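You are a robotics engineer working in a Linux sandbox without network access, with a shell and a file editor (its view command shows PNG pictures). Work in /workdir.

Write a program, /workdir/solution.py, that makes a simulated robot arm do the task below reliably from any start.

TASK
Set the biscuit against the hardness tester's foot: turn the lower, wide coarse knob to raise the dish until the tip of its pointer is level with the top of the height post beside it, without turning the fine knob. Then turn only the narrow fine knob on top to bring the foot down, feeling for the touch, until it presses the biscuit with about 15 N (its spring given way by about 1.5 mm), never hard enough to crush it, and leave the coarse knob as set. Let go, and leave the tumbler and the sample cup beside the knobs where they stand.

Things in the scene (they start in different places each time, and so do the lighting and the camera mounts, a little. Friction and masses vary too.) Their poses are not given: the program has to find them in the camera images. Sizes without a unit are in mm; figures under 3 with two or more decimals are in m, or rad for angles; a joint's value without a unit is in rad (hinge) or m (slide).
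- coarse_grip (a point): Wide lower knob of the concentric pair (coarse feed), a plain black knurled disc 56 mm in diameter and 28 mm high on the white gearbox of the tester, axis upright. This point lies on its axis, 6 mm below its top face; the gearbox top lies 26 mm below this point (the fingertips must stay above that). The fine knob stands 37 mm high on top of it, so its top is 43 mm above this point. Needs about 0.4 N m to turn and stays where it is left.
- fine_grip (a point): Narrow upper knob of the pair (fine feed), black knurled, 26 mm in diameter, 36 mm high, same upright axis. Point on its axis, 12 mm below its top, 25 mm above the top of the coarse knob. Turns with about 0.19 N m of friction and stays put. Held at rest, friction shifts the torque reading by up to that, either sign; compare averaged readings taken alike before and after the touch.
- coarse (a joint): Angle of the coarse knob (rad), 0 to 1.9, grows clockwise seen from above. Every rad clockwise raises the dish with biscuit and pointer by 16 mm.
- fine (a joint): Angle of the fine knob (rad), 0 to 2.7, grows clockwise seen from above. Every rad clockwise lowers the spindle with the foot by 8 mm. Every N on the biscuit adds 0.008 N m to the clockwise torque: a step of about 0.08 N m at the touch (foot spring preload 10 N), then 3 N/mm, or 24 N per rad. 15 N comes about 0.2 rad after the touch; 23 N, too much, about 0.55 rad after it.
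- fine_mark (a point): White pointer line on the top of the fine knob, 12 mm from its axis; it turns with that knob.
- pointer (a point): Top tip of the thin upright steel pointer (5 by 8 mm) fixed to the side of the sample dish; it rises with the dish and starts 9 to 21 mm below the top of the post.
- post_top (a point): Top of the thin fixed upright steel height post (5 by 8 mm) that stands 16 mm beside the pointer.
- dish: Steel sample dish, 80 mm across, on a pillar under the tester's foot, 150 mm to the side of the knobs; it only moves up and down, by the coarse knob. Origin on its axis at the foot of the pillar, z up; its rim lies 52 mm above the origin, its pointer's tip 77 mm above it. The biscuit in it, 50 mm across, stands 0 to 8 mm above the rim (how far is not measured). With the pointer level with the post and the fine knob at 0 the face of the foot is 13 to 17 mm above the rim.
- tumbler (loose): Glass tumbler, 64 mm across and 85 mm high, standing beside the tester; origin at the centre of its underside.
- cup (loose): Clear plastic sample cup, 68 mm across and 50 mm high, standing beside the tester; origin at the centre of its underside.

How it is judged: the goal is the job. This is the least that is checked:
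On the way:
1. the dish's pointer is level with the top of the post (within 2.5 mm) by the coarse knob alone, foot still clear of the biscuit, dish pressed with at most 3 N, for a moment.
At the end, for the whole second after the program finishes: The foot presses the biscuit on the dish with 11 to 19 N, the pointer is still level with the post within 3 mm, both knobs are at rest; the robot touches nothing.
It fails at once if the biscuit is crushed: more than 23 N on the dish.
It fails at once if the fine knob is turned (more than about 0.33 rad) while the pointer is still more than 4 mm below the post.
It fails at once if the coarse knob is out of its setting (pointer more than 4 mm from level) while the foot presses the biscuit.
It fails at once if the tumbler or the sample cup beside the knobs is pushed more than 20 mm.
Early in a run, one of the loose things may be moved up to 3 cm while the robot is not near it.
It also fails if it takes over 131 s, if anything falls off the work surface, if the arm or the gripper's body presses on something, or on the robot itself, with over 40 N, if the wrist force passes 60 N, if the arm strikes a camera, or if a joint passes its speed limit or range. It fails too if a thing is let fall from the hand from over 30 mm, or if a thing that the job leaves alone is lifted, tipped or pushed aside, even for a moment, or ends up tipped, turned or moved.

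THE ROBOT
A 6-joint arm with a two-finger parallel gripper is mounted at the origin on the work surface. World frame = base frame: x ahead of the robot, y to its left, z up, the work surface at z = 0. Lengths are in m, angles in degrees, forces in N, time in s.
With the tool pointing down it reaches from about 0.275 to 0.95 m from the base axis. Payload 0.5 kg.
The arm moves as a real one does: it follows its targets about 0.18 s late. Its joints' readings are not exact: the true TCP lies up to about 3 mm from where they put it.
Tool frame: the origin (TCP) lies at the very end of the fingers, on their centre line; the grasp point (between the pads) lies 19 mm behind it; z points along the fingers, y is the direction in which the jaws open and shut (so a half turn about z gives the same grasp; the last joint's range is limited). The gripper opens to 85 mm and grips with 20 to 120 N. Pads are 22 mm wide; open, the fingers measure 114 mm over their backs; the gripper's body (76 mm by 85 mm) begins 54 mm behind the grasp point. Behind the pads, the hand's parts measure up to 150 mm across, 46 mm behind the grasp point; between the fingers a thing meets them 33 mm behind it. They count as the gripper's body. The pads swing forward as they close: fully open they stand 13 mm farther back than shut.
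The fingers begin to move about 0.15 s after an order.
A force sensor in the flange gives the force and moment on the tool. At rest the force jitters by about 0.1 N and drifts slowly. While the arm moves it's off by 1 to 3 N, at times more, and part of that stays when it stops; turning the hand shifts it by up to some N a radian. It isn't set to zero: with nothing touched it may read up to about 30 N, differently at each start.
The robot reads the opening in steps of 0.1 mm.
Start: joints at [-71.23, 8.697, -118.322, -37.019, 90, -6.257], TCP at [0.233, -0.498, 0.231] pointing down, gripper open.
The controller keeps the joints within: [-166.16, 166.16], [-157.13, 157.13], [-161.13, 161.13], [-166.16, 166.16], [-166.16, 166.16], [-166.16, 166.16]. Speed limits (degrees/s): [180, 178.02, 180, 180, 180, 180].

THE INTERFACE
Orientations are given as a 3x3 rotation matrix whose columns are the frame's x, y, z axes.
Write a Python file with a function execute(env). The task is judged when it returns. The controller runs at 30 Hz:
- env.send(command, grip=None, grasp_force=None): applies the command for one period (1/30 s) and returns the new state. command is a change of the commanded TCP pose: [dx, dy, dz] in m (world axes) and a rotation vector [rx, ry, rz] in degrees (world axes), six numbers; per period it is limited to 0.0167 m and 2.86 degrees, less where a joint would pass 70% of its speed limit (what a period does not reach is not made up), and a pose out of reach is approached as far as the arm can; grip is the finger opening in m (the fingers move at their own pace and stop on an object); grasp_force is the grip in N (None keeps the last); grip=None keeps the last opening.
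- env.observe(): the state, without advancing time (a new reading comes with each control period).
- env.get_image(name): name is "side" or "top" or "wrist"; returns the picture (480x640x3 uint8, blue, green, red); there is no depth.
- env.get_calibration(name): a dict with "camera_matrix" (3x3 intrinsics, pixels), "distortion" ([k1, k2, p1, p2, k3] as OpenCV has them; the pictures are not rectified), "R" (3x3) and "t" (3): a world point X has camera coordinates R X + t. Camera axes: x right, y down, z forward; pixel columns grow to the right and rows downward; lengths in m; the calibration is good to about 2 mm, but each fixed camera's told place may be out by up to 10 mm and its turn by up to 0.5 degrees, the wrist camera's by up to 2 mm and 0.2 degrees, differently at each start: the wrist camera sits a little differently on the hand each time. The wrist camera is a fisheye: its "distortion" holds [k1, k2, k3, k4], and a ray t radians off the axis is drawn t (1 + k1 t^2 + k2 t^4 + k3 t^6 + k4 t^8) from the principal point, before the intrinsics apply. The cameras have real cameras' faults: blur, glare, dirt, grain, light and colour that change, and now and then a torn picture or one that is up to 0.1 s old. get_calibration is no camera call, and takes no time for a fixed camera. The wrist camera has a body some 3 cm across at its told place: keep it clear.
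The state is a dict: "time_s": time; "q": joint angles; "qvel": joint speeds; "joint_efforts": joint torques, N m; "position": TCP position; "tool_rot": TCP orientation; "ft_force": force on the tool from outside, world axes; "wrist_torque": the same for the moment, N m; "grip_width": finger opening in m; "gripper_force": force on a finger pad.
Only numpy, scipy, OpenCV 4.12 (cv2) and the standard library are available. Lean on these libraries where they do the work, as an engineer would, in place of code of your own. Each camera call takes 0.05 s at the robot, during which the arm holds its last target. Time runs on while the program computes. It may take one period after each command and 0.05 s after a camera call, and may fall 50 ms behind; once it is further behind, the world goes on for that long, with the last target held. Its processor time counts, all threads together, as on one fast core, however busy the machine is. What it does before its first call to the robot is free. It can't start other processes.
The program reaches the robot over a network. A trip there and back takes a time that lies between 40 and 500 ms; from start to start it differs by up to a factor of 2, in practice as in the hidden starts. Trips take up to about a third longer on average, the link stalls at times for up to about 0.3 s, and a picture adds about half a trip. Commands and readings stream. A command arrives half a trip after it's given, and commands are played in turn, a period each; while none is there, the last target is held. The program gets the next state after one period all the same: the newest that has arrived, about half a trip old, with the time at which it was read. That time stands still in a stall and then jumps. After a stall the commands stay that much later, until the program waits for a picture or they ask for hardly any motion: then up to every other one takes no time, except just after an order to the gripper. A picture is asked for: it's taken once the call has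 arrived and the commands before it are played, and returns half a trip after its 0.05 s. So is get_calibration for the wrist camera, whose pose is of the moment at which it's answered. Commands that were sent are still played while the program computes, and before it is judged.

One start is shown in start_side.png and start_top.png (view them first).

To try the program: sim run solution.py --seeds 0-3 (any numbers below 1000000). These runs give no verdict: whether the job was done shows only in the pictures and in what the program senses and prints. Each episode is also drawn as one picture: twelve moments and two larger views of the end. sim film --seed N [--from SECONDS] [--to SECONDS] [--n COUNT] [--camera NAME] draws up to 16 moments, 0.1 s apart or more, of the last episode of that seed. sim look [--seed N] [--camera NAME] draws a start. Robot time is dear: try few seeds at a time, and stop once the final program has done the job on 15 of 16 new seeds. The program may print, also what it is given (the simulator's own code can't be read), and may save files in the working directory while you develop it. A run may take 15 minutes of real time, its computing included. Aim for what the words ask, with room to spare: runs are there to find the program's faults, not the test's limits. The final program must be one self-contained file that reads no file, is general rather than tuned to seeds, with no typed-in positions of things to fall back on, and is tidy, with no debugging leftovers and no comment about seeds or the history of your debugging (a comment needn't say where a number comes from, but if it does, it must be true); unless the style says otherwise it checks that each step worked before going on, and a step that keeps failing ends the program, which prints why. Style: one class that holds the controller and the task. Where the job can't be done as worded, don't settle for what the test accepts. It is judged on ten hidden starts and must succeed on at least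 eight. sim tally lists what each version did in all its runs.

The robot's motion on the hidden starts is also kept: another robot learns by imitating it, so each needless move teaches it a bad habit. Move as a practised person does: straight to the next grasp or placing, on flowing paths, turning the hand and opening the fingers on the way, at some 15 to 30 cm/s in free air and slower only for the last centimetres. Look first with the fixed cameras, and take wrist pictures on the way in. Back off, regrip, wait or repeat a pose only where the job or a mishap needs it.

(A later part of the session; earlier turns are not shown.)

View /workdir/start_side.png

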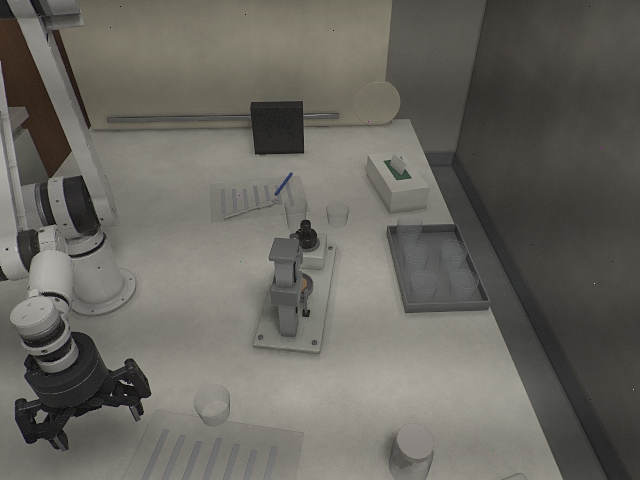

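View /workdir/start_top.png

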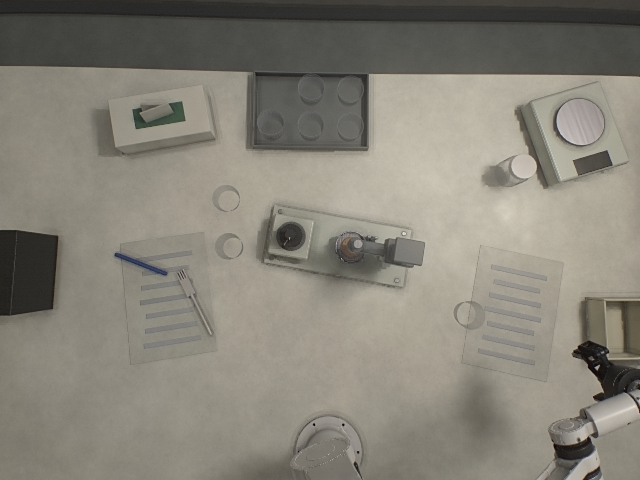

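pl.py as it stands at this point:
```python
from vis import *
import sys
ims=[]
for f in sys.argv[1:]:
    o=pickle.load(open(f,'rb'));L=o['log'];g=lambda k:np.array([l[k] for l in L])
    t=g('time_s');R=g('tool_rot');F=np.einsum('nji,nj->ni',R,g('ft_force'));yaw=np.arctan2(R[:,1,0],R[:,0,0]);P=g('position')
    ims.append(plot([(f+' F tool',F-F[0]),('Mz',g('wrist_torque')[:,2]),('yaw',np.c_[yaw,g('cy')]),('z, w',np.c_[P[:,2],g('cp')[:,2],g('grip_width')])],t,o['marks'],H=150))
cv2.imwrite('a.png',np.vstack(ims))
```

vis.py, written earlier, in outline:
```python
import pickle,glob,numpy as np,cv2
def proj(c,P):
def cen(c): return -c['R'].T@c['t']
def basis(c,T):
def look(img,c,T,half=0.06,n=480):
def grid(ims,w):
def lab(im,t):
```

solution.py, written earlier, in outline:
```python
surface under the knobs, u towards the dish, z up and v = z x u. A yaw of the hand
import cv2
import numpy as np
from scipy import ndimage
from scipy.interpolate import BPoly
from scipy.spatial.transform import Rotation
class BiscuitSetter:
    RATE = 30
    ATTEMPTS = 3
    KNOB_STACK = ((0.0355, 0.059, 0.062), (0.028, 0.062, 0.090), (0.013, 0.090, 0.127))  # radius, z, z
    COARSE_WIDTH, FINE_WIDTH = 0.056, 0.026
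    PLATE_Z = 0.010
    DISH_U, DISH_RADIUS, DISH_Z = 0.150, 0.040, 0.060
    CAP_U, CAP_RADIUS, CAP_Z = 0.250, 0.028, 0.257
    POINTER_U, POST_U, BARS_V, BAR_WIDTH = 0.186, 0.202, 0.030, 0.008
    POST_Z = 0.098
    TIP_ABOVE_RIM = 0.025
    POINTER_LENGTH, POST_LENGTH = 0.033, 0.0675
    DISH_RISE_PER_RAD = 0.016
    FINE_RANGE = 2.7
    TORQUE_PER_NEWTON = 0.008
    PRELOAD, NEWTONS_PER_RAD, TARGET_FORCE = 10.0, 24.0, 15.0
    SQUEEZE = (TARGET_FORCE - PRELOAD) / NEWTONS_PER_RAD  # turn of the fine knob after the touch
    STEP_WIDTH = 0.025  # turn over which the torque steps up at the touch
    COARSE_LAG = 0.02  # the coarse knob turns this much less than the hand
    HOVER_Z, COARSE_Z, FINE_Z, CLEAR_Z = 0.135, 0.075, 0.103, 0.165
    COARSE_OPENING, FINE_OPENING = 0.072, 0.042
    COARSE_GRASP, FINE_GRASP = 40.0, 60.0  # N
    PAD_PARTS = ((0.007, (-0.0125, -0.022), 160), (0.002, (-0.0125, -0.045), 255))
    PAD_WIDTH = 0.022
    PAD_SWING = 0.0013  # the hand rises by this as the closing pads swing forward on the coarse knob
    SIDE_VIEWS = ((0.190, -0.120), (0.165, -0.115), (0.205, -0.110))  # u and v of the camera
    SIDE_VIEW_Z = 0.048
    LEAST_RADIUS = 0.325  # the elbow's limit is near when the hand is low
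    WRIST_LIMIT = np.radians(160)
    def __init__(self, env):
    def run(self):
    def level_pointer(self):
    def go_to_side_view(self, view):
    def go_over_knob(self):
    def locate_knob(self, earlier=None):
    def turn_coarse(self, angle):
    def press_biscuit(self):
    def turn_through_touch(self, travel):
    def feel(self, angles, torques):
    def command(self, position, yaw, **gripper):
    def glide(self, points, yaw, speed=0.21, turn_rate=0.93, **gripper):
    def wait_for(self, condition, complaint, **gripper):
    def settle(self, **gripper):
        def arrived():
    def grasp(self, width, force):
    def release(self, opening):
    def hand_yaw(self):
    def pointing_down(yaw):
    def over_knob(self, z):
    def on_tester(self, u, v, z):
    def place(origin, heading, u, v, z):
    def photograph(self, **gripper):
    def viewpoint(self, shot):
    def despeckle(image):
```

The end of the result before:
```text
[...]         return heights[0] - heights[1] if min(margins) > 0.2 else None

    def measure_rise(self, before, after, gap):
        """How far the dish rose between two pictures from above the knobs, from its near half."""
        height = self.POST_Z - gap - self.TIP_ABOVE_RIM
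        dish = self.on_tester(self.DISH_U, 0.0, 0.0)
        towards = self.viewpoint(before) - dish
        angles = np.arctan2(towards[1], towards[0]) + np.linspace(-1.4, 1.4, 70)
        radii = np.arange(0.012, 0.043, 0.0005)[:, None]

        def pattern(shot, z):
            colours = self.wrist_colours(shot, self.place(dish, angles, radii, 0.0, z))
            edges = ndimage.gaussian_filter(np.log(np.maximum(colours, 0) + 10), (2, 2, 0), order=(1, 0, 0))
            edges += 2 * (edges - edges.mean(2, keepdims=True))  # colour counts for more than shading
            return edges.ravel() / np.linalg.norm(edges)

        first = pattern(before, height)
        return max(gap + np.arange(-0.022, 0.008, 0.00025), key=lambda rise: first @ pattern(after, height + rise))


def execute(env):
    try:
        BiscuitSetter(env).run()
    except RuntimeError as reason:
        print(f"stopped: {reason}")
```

```bash
cd /workdir; mkdir -p d/old3; mv d/r_* d/old3; (cat solution.py; echo "AFTER=1"; cat wrap.py) > dev.py
(cat dev.py; cat <<'E'
N=dict(c=0,t=0,w=0)
_tc=Dev.turn_coarse;_tt=Dev.turn_through_touch;_w=Dev.wait_for
def tc(s,a): N['c']+=1;return _tc(s,a-(.3 if N['c']==1 else 0))
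def tt(s,t): N['t']+=1;f=_tt(s,t);return 7. if N['t']==1 else f
def w(s,c,m,**k):
    _w(s,c,m,**k)
    if k.get('grasp_force')==60 and not N['w']: N['w']=1;s.state=dict(s.state,grip_width=.04)
Dev.turn_coarse=tc;Dev.turn_through_touch=tt;Dev.wait_for=w
E
) > inj.py; sim run inj.py --seeds 203; sim run dev.py --seeds 134,9; python3 pl.py d/r_*
```

View /workdir/a.png

```text
seed 203: ran (43.45 s, 0.35 s of it while the program computed)
  peaks (forces smoothed over 0.04 s; joint_speed as a share of its limit): {'wrist_N': 20.07, 'joint_speed': 0.38}
  printed:
    knob [0.5583 0.0054] 0.74 mount  shift [ 1.3 -8.6] heading -100.5
    pointer 15.3 mm below the post
    torque 0.11 w 0.059058
    dish rose 11.3 mm
    knob [0.5582 0.0054] 0.73 mount  shift [-0.1  0. ] heading -100.5
    pointer 4.8 mm below the post
    torque 0.07 w 0.057936
    dish rose 5.5 mm
    the fingers stopped at 40 mm, not on the knob
    knob [0.5577 0.0054] 0.74 mount  shift [-0.6  0. ] heading -100.5
    fine knob at 1.00 rad, 7.0 N felt
    fine knob at 1.01 rad, 16.4 N felt
    done at 37.9667
    FINAL GAP mm 0.0
    /workdir/d/r_557_5.pkl
seed 203 drawn, picture: /workdir/pics/film_30_203.png
1 run
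seed 134: ran (24.71 s, 0.15 s of it while the program computed)
  peaks (forces smoothed over 0.04 s; joint_speed as a share of its limit): {'wrist_N': 21.61, 'joint_speed': 0.38}
  printed:
    knob [0.5771 0.0337] 0.77 mount  shift [ 2.1 13.7] heading -78.8
    pointer 14.3 mm below the post
    torque 0.1 w 0.059058
    dish rose 13.5 mm
    fine knob at 1.61 rad, 14.9 N felt
    done at 19.6833
    FINAL GAP mm 0.0
    /workdir/d/r_577_33.pkl
seed 9: ran (27.58 s, 0.15 s of it while the program computed)
  peaks (forces smoothed over 0.04 s; joint_speed as a share of its limit): {'wrist_N': 20.71, 'joint_speed': 0.4}
  printed:
    knob [ 0.5681 -0.0054] 0.71 mount  shift [-9.9  1.6] heading -79.0
    pointer 12.8 mm below the post
    torque 0.04 w 0.060282
    dish rose 13.5 mm
    fine knob at 1.50 rad, 15.4 N felt
    done at 22.0
    FINAL GAP mm 0.0
    /workdir/d/r_568_-5.pkl
seed 9 drawn, picture: /workdir/pics/film_32_9.png
seed 134 drawn, picture: /workdir/pics/film_32_134.png
2 run
```

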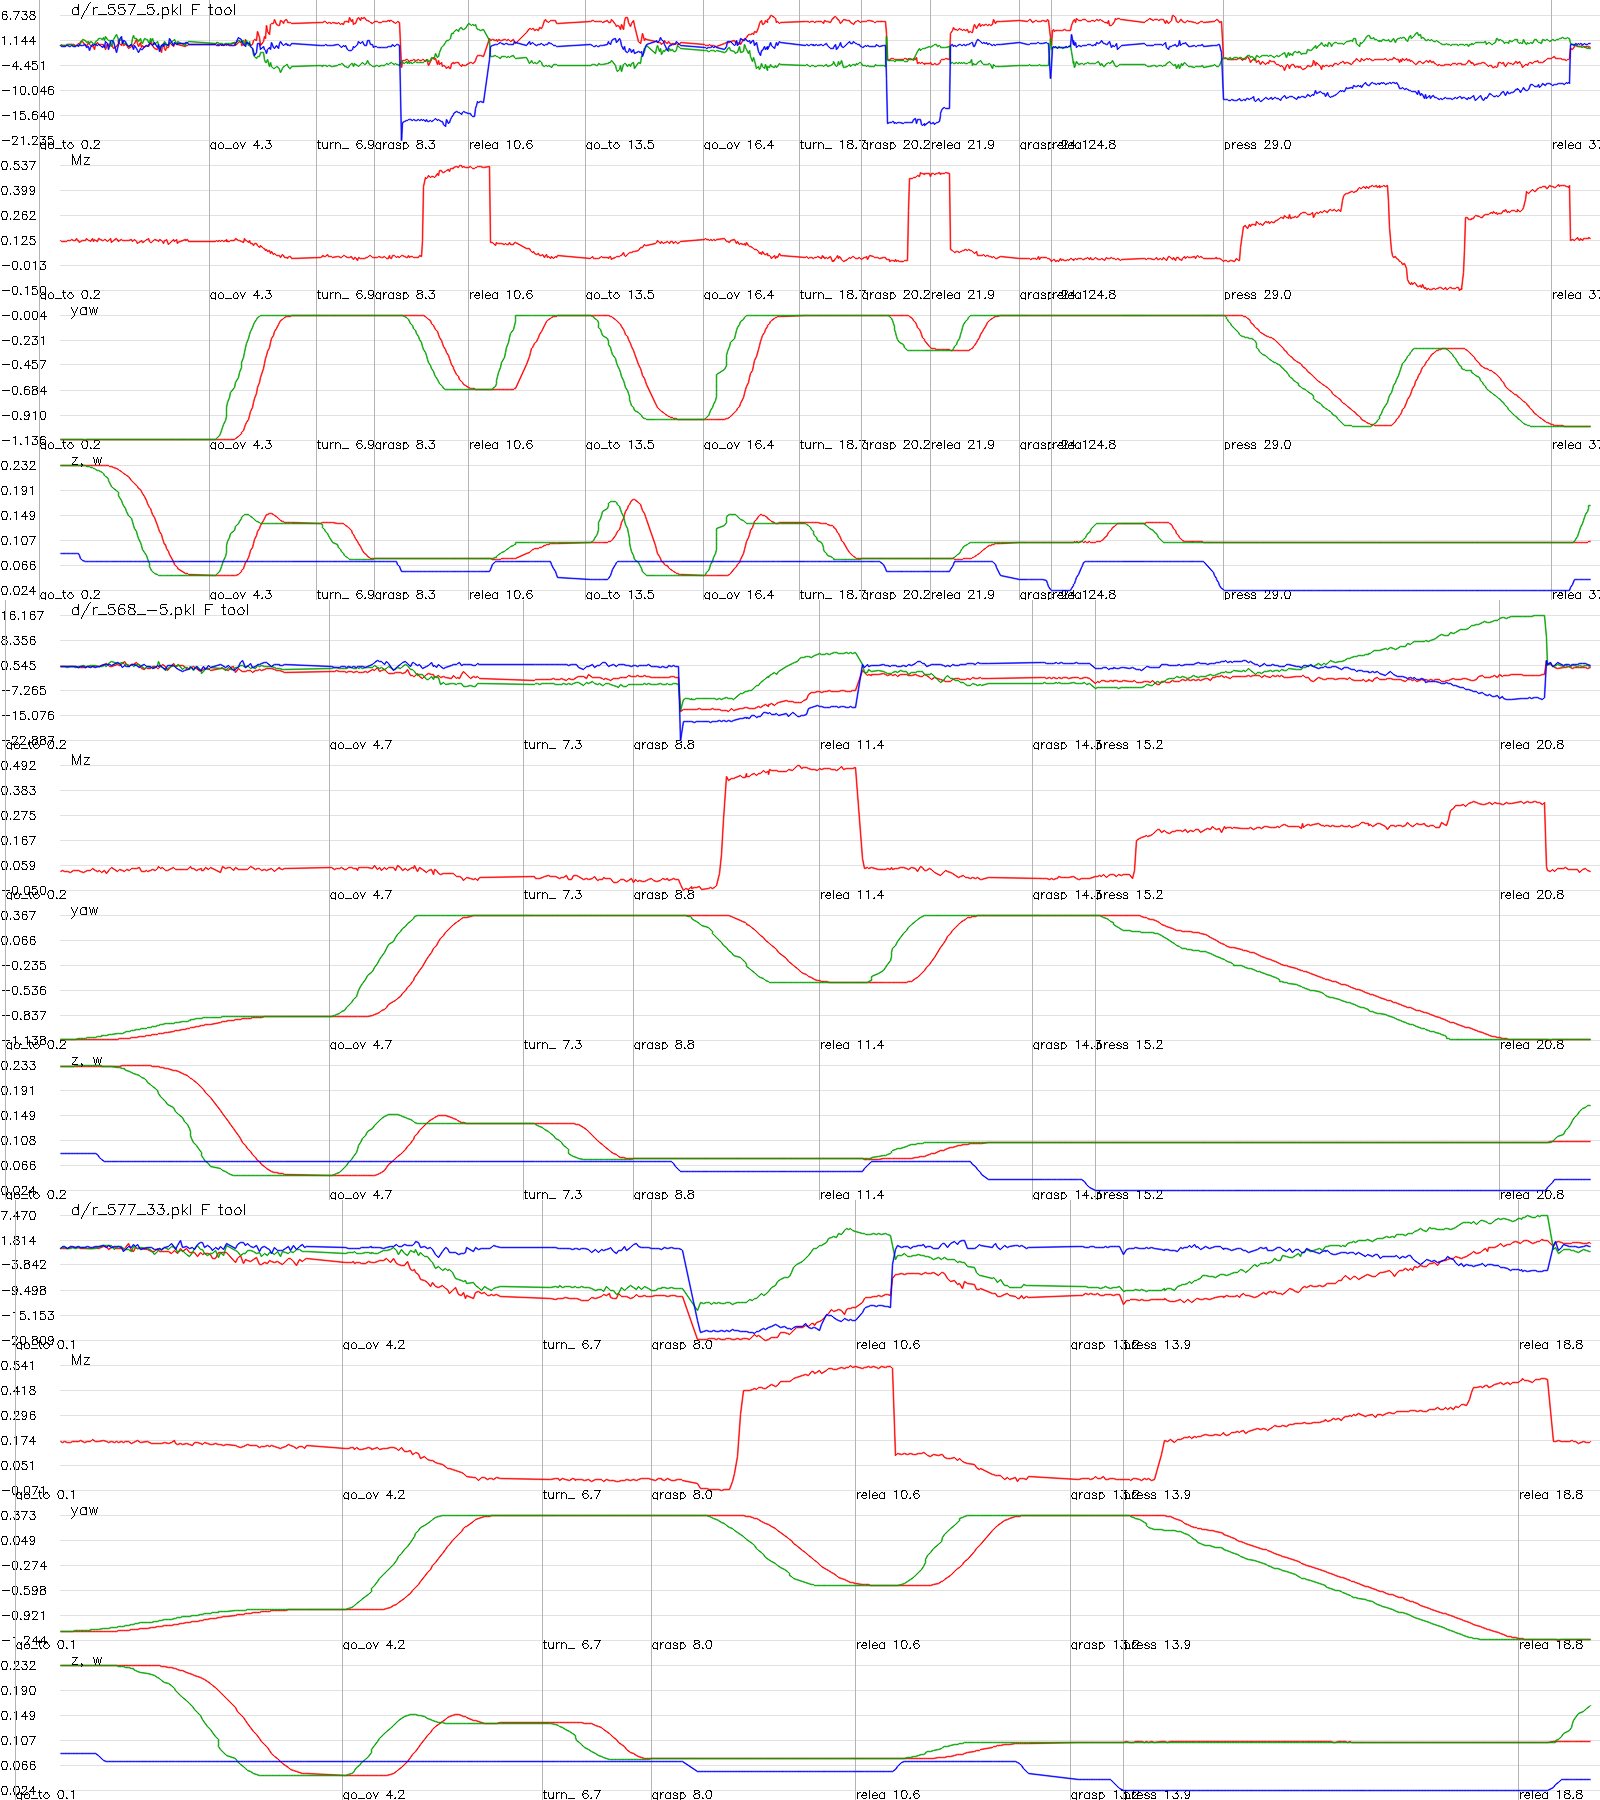

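```bash
cd /workdir; awk 'length>120' solution.py; sim run solution.py --seeds 5000-5007
```

```text
seed 5000: ran (20.7 s, 0.17 s of it while the program computed)
  peaks (forces smoothed over 0.04 s; joint_speed as a share of its limit): {'wrist_N': 16.3, 'joint_speed': 0.41}
  printed:
    pointer 21.5 mm below the post
    dish rose 22.3 mm
    fine knob at 0.88 rad, 14.7 N felt
seed 5001: ran (20.19 s, 0.24 s of it while the program computed)
  peaks (forces smoothed over 0.04 s; joint_speed as a share of its limit): {'wrist_N': 19.81, 'joint_speed': 0.41}
  printed:
    pointer 17.3 mm below the post
    dish rose 17.8 mm
    fine knob at 1.13 rad, 16.7 N felt
seed 5002: ran (20.01 s, 0.13 s of it while the program computed)
  peaks (forces smoothed over 0.04 s; joint_speed as a share of its limit): {'wrist_N': 19.94, 'joint_speed': 0.41}
  printed:
    pointer 15.3 mm below the post
    dish rose 15.3 mm
    fine knob at 0.96 rad, 13.3 N felt
seed 5003: ran (21.07 s, 0.38 s of it while the program computed)
  peaks (forces smoothed over 0.04 s; joint_speed as a share of its limit): {'wrist_N': 20.37, 'joint_speed': 0.39}
  printed:
    pointer 14.3 mm below the post
    dish rose 13.8 mm
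    fine knob at 1.20 rad, 14.9 N felt
seed 5004: ran (23.1 s, 0.21 s of it while the program computed)
  peaks (forces smoothed over 0.04 s; joint_speed as a share of its limit): {'wrist_N': 23.21, 'joint_speed': 0.41}
  printed:
    pointer 14.8 mm below the post
    dish rose 15.0 mm
    fine knob at 1.73 rad, 15.5 N felt
seed 5005: ran (13.22 s, 0.22 s of it while the program computed)
  peaks (forces smoothed over 0.04 s; joint_speed as a share of its limit): {'wrist_N': 0.81, 'joint_speed': 0.3}
  printed:
    stopped: the wrist camera does not find the knobs
seed 5006: ran (23.27 s, 0.25 s of it while the program computed)
  peaks (forces smoothed over 0.04 s; joint_speed as a share of its limit): {'wrist_N': 21.09, 'joint_speed': 0.4}
  printed:
    pointer 14.5 mm below the post
    dish rose 13.0 mm
    fine knob at 1.86 rad, 14.2 N felt
seed 5007: ran (21.71 s, 0.17 s of it while the program computed)
  peaks (forces smoothed over 0.04 s; joint_speed as a share of its limit): {'wrist_N': 20.55, 'joint_speed': 0.4}
  printed:
    pointer 12.8 mm below the post
    dish rose 13.3 mm
    fine knob at 0.85 rad, 15.3 N felt
seed 5000 drawn, picture: /workdir/pics/film_40_5000.png
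seed 5001 drawn, picture: /workdir/pics/film_40_5001.png
seed 5002 drawn, picture: /workdir/pics/film_40_5002.png
seed 5003 drawn, picture: /workdir/pics/film_40_5003.png
seed 5004 drawn, picture: /workdir/pics/film_40_5004.png
seed 5005 drawn, picture: /workdir/pics/film_40_5005.png
seed 5006 drawn, picture: /workdir/pics/film_40_5006.png
seed 5007 drawn, picture: /workdir/pics/film_40_5007.png
8 run
```

View /workdir/pics/film_40_5005.png

```bash
cd /workdir; mkdir -p d/old4; mv d/r_* d/old4; sim run dev.py --seeds 5005; f=$(sim look --seed 5005 --camera top | awk '{print $2}'); cp $f tops/5005.png; python3 - <<'E'
from vis import *
o=pickle.load(open(glob.glob('d/r_*')[0],'rb'))
cv2.imwrite('a.png',grid([cv2.imread('tops/5005.png')]+[s['image'] for s in o['shots']],3))
E
```

View /workdir/a.png

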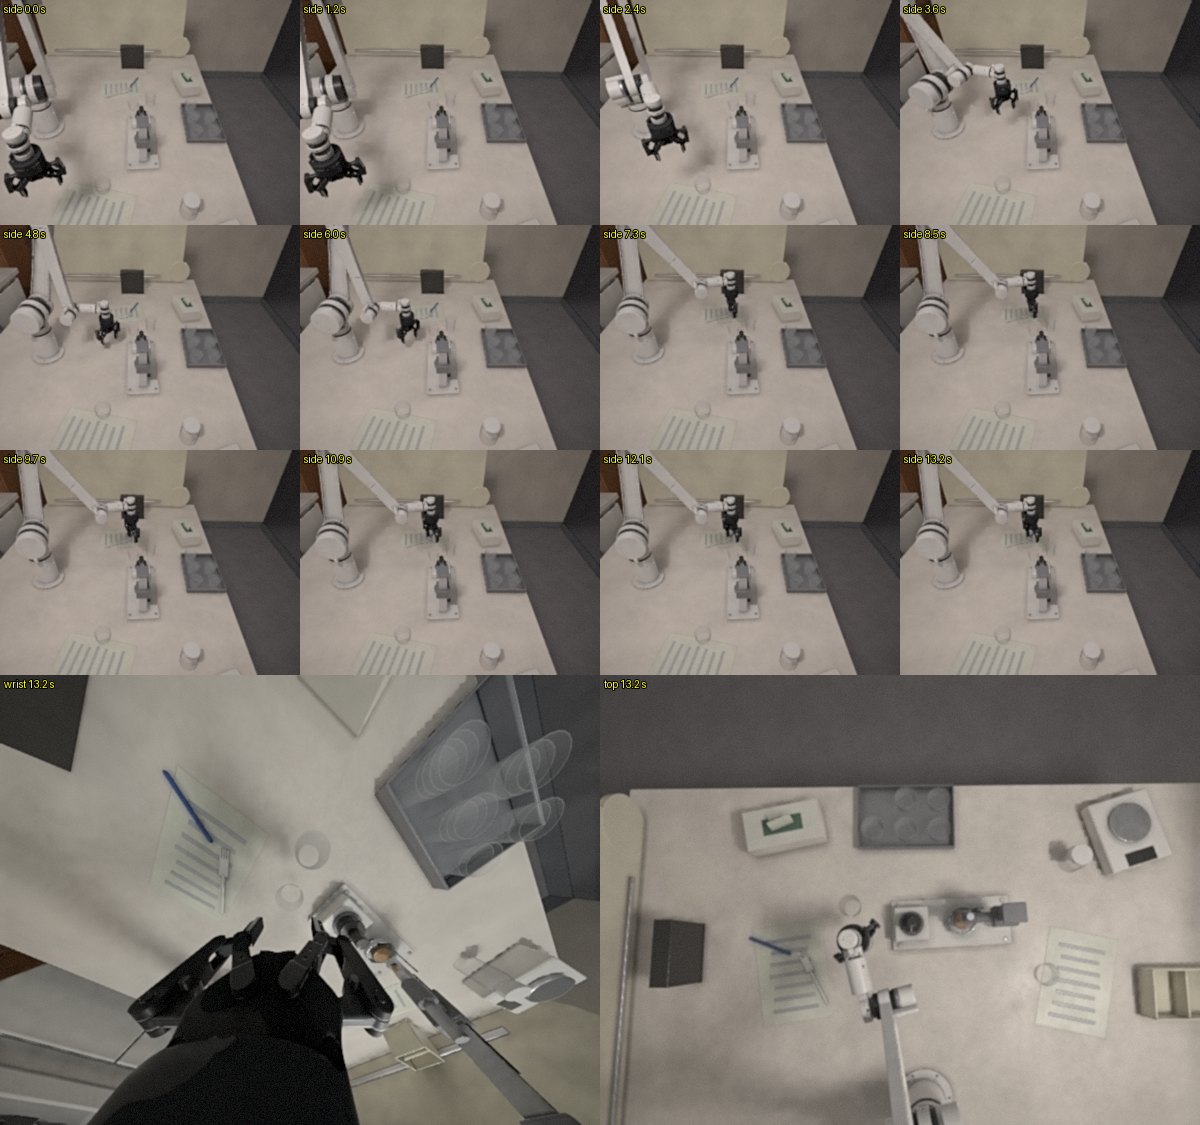

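```text
seed 5005: ran (13.32 s, 0.19 s of it while the program computed)
  peaks (forces smoothed over 0.04 s; joint_speed as a share of its limit): {'wrist_N': 0.81, 'joint_speed': 0.3}
  printed:
    knob [0.4541 0.1887] 0.15 mount  shift [ 5.1 12.7] heading -79.0
    knob [0.4528 0.1894] 0.18 mount  shift [ 3.8 13.4] heading -79.0
    knob [0.455  0.1828] 0.16 mount  shift [6.  6.8] heading -79.0
    STOPPED the wrist camera does not find the knobs
    /workdir/d/r_449_175.pkl
seed 5005 drawn, picture: /workdir/pics/film_41_5005.png
1 run
```

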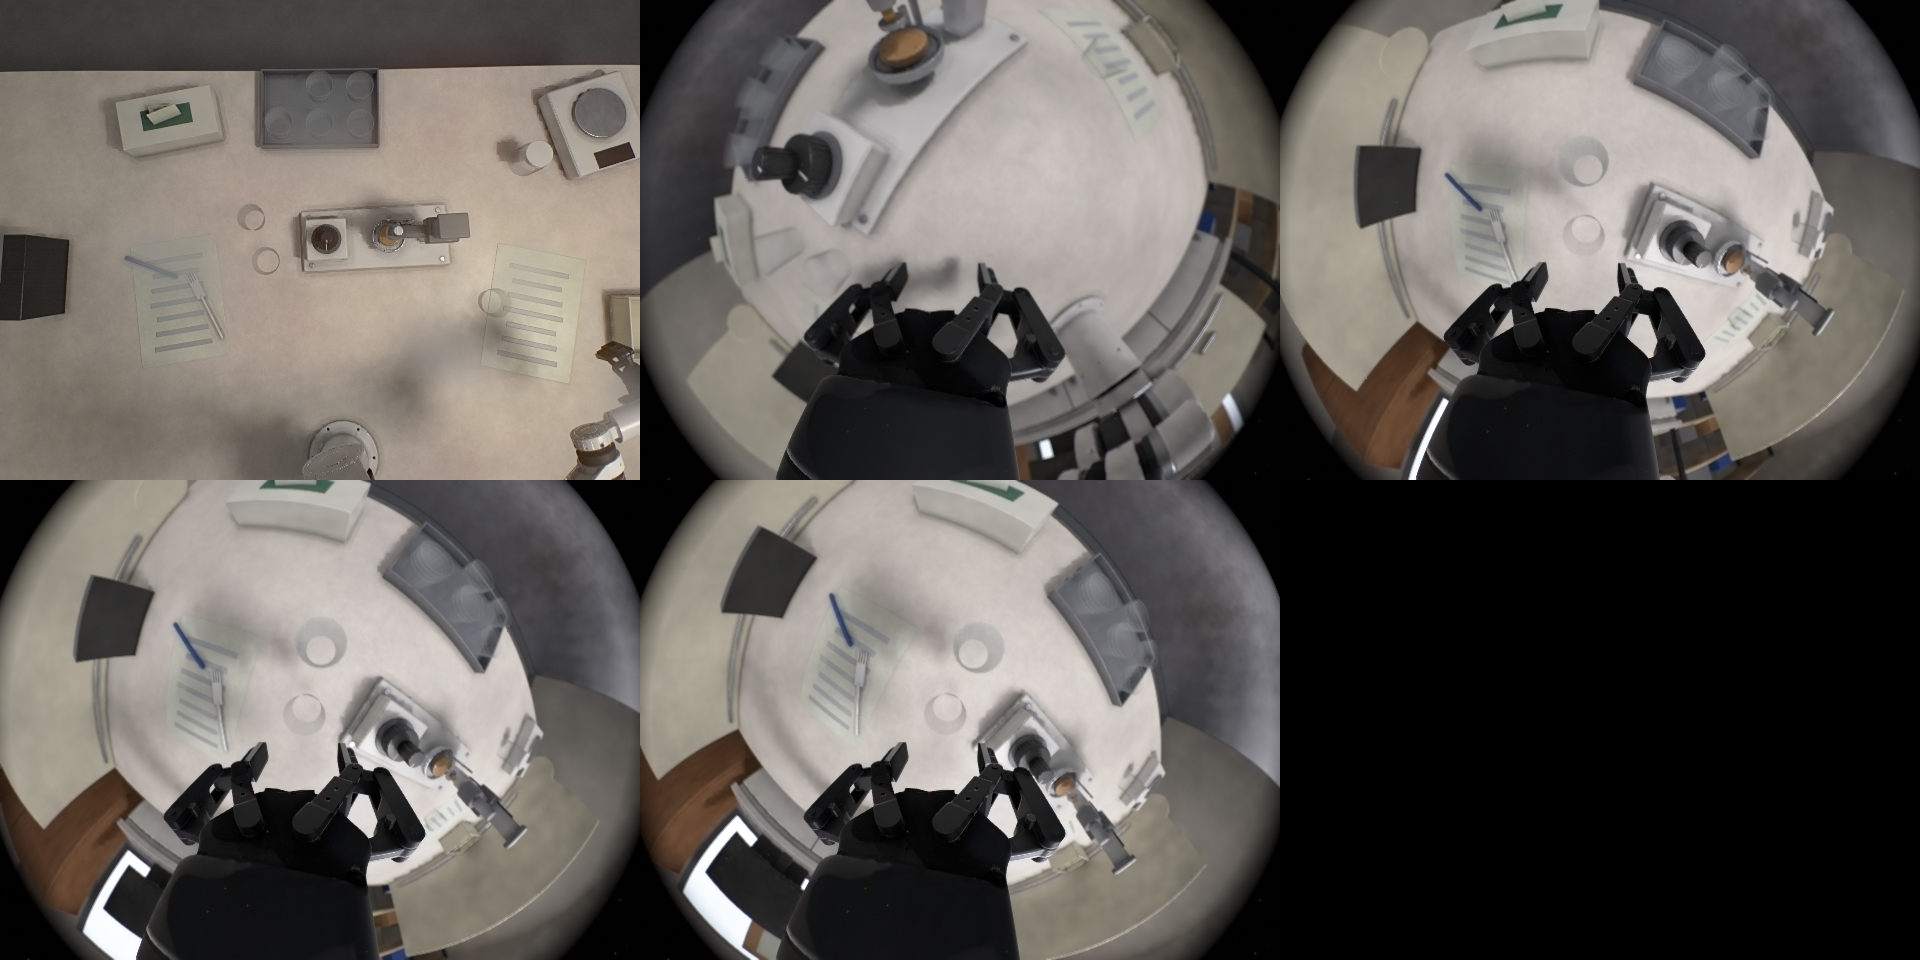

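```bash
cd /workdir; for s in $(seq 300 439); do f=$(sim look --seed $s --camera top | awk '{print $2}'); mv $f tops/$s.png; done
cat > topeval.py <<'E'
from vis import *
from solution import BiscuitSetter as B
from scipy import ndimage
c=pickle.load(open(sorted(glob.glob('d/p0_*'))[0],'rb'))['top_c'];b=B.__new__(B)
def maps(image):
    cell,corner=.003,np.array([.2,-.55]);x,y=np.mgrid[0:230,0:350]*cell
    plan=lambda z:b.fixed_colours(image,c,b.place(corner,0.,x,y,z))
    def dd(view,radius):
        half=round((radius+.011)/cell);ring=(np.hypot(*np.mgrid[-half:half+1,-half:half+1])*cell>radius).astype(np.float32)
        g=np.pad(view.mean(2),half,mode='edge');g[::2,::2]+=8
        return cv2.matchTemplate(g,ring,cv2.TM_CCOEFF_NORMED),cv2.matchTemplate(np.log(g+10),ring/ring.sum()-(1-ring)/(1-ring).sum(),cv2.TM_CCORR)
    low=plan(.06);w=(low[...,2]-low[...,0])/(low.sum(2)+30)
    return dd(low,.0355),dd(low,.04),dd(plan(.257),.028),ndimage.gaussian_filter(w,3)-ndimage.gaussian_filter(w,12)
H=np.radians(np.arange(-180,180));Dn=np.array([np.cos(H),np.sin(H)]);res={};feat=[]
fs=sorted(glob.glob('tops/*'))
for f in fs:
    K,D,C,O=maps(cv2.imread(f).astype(np.float32));pk=np.argwhere((K[0]==ndimage.maximum_filter(K[0],9))&(K[0]>.3))
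    at=lambda m,u:ndimage.map_coordinates(m,pk.T[:,:,None]+Dn[:,None]*u/.003,order=1)
    F=[at(K[0],0),at(K[1],0),at(D[0],.15),at(D[1],.15),at(C[0],.25),at(C[1],.25),at(O,.15)]
    w=lambda n,k,s:n*np.tanh(np.maximum(k,0)/s)
    o=np.clip(F[6]/.05,0,1)
    V={'old':F[0]+F[2]+F[4]+.5*o}
    for s in(.15,.3):
        V['c%.2f'%s]=w(F[0],F[1],s)+w(F[2],F[3],s)+w(F[4],F[5],s)+.5*o
        V['k%.2f'%s]=2*w(F[0],F[1],s)+w(F[2],F[3],s/2)+w(F[4],F[5],s/2)+.5*o
        V['p%.2f'%s]=w(F[0],F[1],s)*(w(F[2],F[3],s/2)+w(F[4],F[5],s/2)+.5*o)
    i,j=np.unravel_index(V['k0.30'].argmax(),F[0].shape);feat.append([*(np.array([.2,-.55])+pk[i]*.003),j-180]+[x[i,j] for x in F])
    ok=(np.linalg.norm(pk-pk[i],axis=1)<8)[:,None]&(abs(np.arange(360)-j)<20)[None]
    for n,v in V.items(): res.setdefault(n,[]).append((v[ok].max(),v[~ok].max()))
feat=np.array(feat);print(feat.min(0));print(np.median(feat,0));print(feat.max(0));np.save('d/poses.npy',feat)
for n,r in res.items():
    r=np.array(r);m=r[:,1]/r[:,0];k=np.argsort(-m)[:4];print(n,'true min',np.sort(r[:,0])[:3],'false max',r[:,1].max(),'ratio',m[k],[fs[i][5:-4] for i in k])
E
python3 topeval.py
```

```text
[   0.479    -0.085  -113.        0.781     0.2843    0.2166    0.0874   -0.0864   -0.0396    0.0009]
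[  0.536    0.026  -90.       0.8662   0.8491   0.5481   0.2913   0.4311   0.1906   0.0475]
[  0.602    0.122  -71.       0.9246   1.1844   0.7172   0.4897   0.5667   0.3264   0.0831]
old true min [1.5327 1.549  1.707 ] false max 2.02297 ratio [0.9665 0.9528 0.9479 0.9246] ['148', '5005', '388', '301']
c0.15 true min [1.3517 1.4309 1.514 ] false max 1.8670712 ratio [0.9777 0.9366 0.928  0.9152] ['388', '148', '332', '386']
k0.15 true min [2.2774 2.3005 2.4772] false max 2.6517415 ratio [0.9097 0.904  0.8858 0.884 ] ['386', '388', '301', '411']
p0.15 true min [0.5465 0.5601 0.6942] false max 0.8110875 ratio [0.8362 0.832  0.827  0.7533] ['388', '301', '386', '101']
c0.30 true min [1.0899 1.2164 1.2617] false max 1.7100492 ratio [1.0551 0.9093 0.9091 0.9088] ['388', '411', '332', '148']
k0.30 true min [2.0379 2.0877 2.1551] false max 2.5749993 ratio [0.9533 0.911  0.8905 0.8721] ['388', '411', '371', '301']
p0.30 true min [0.4194 0.474  0.5351] false max 0.70253074 ratio [0.913  0.7142 0.7083 0.7031] ['388', '411', '332', '301']
```

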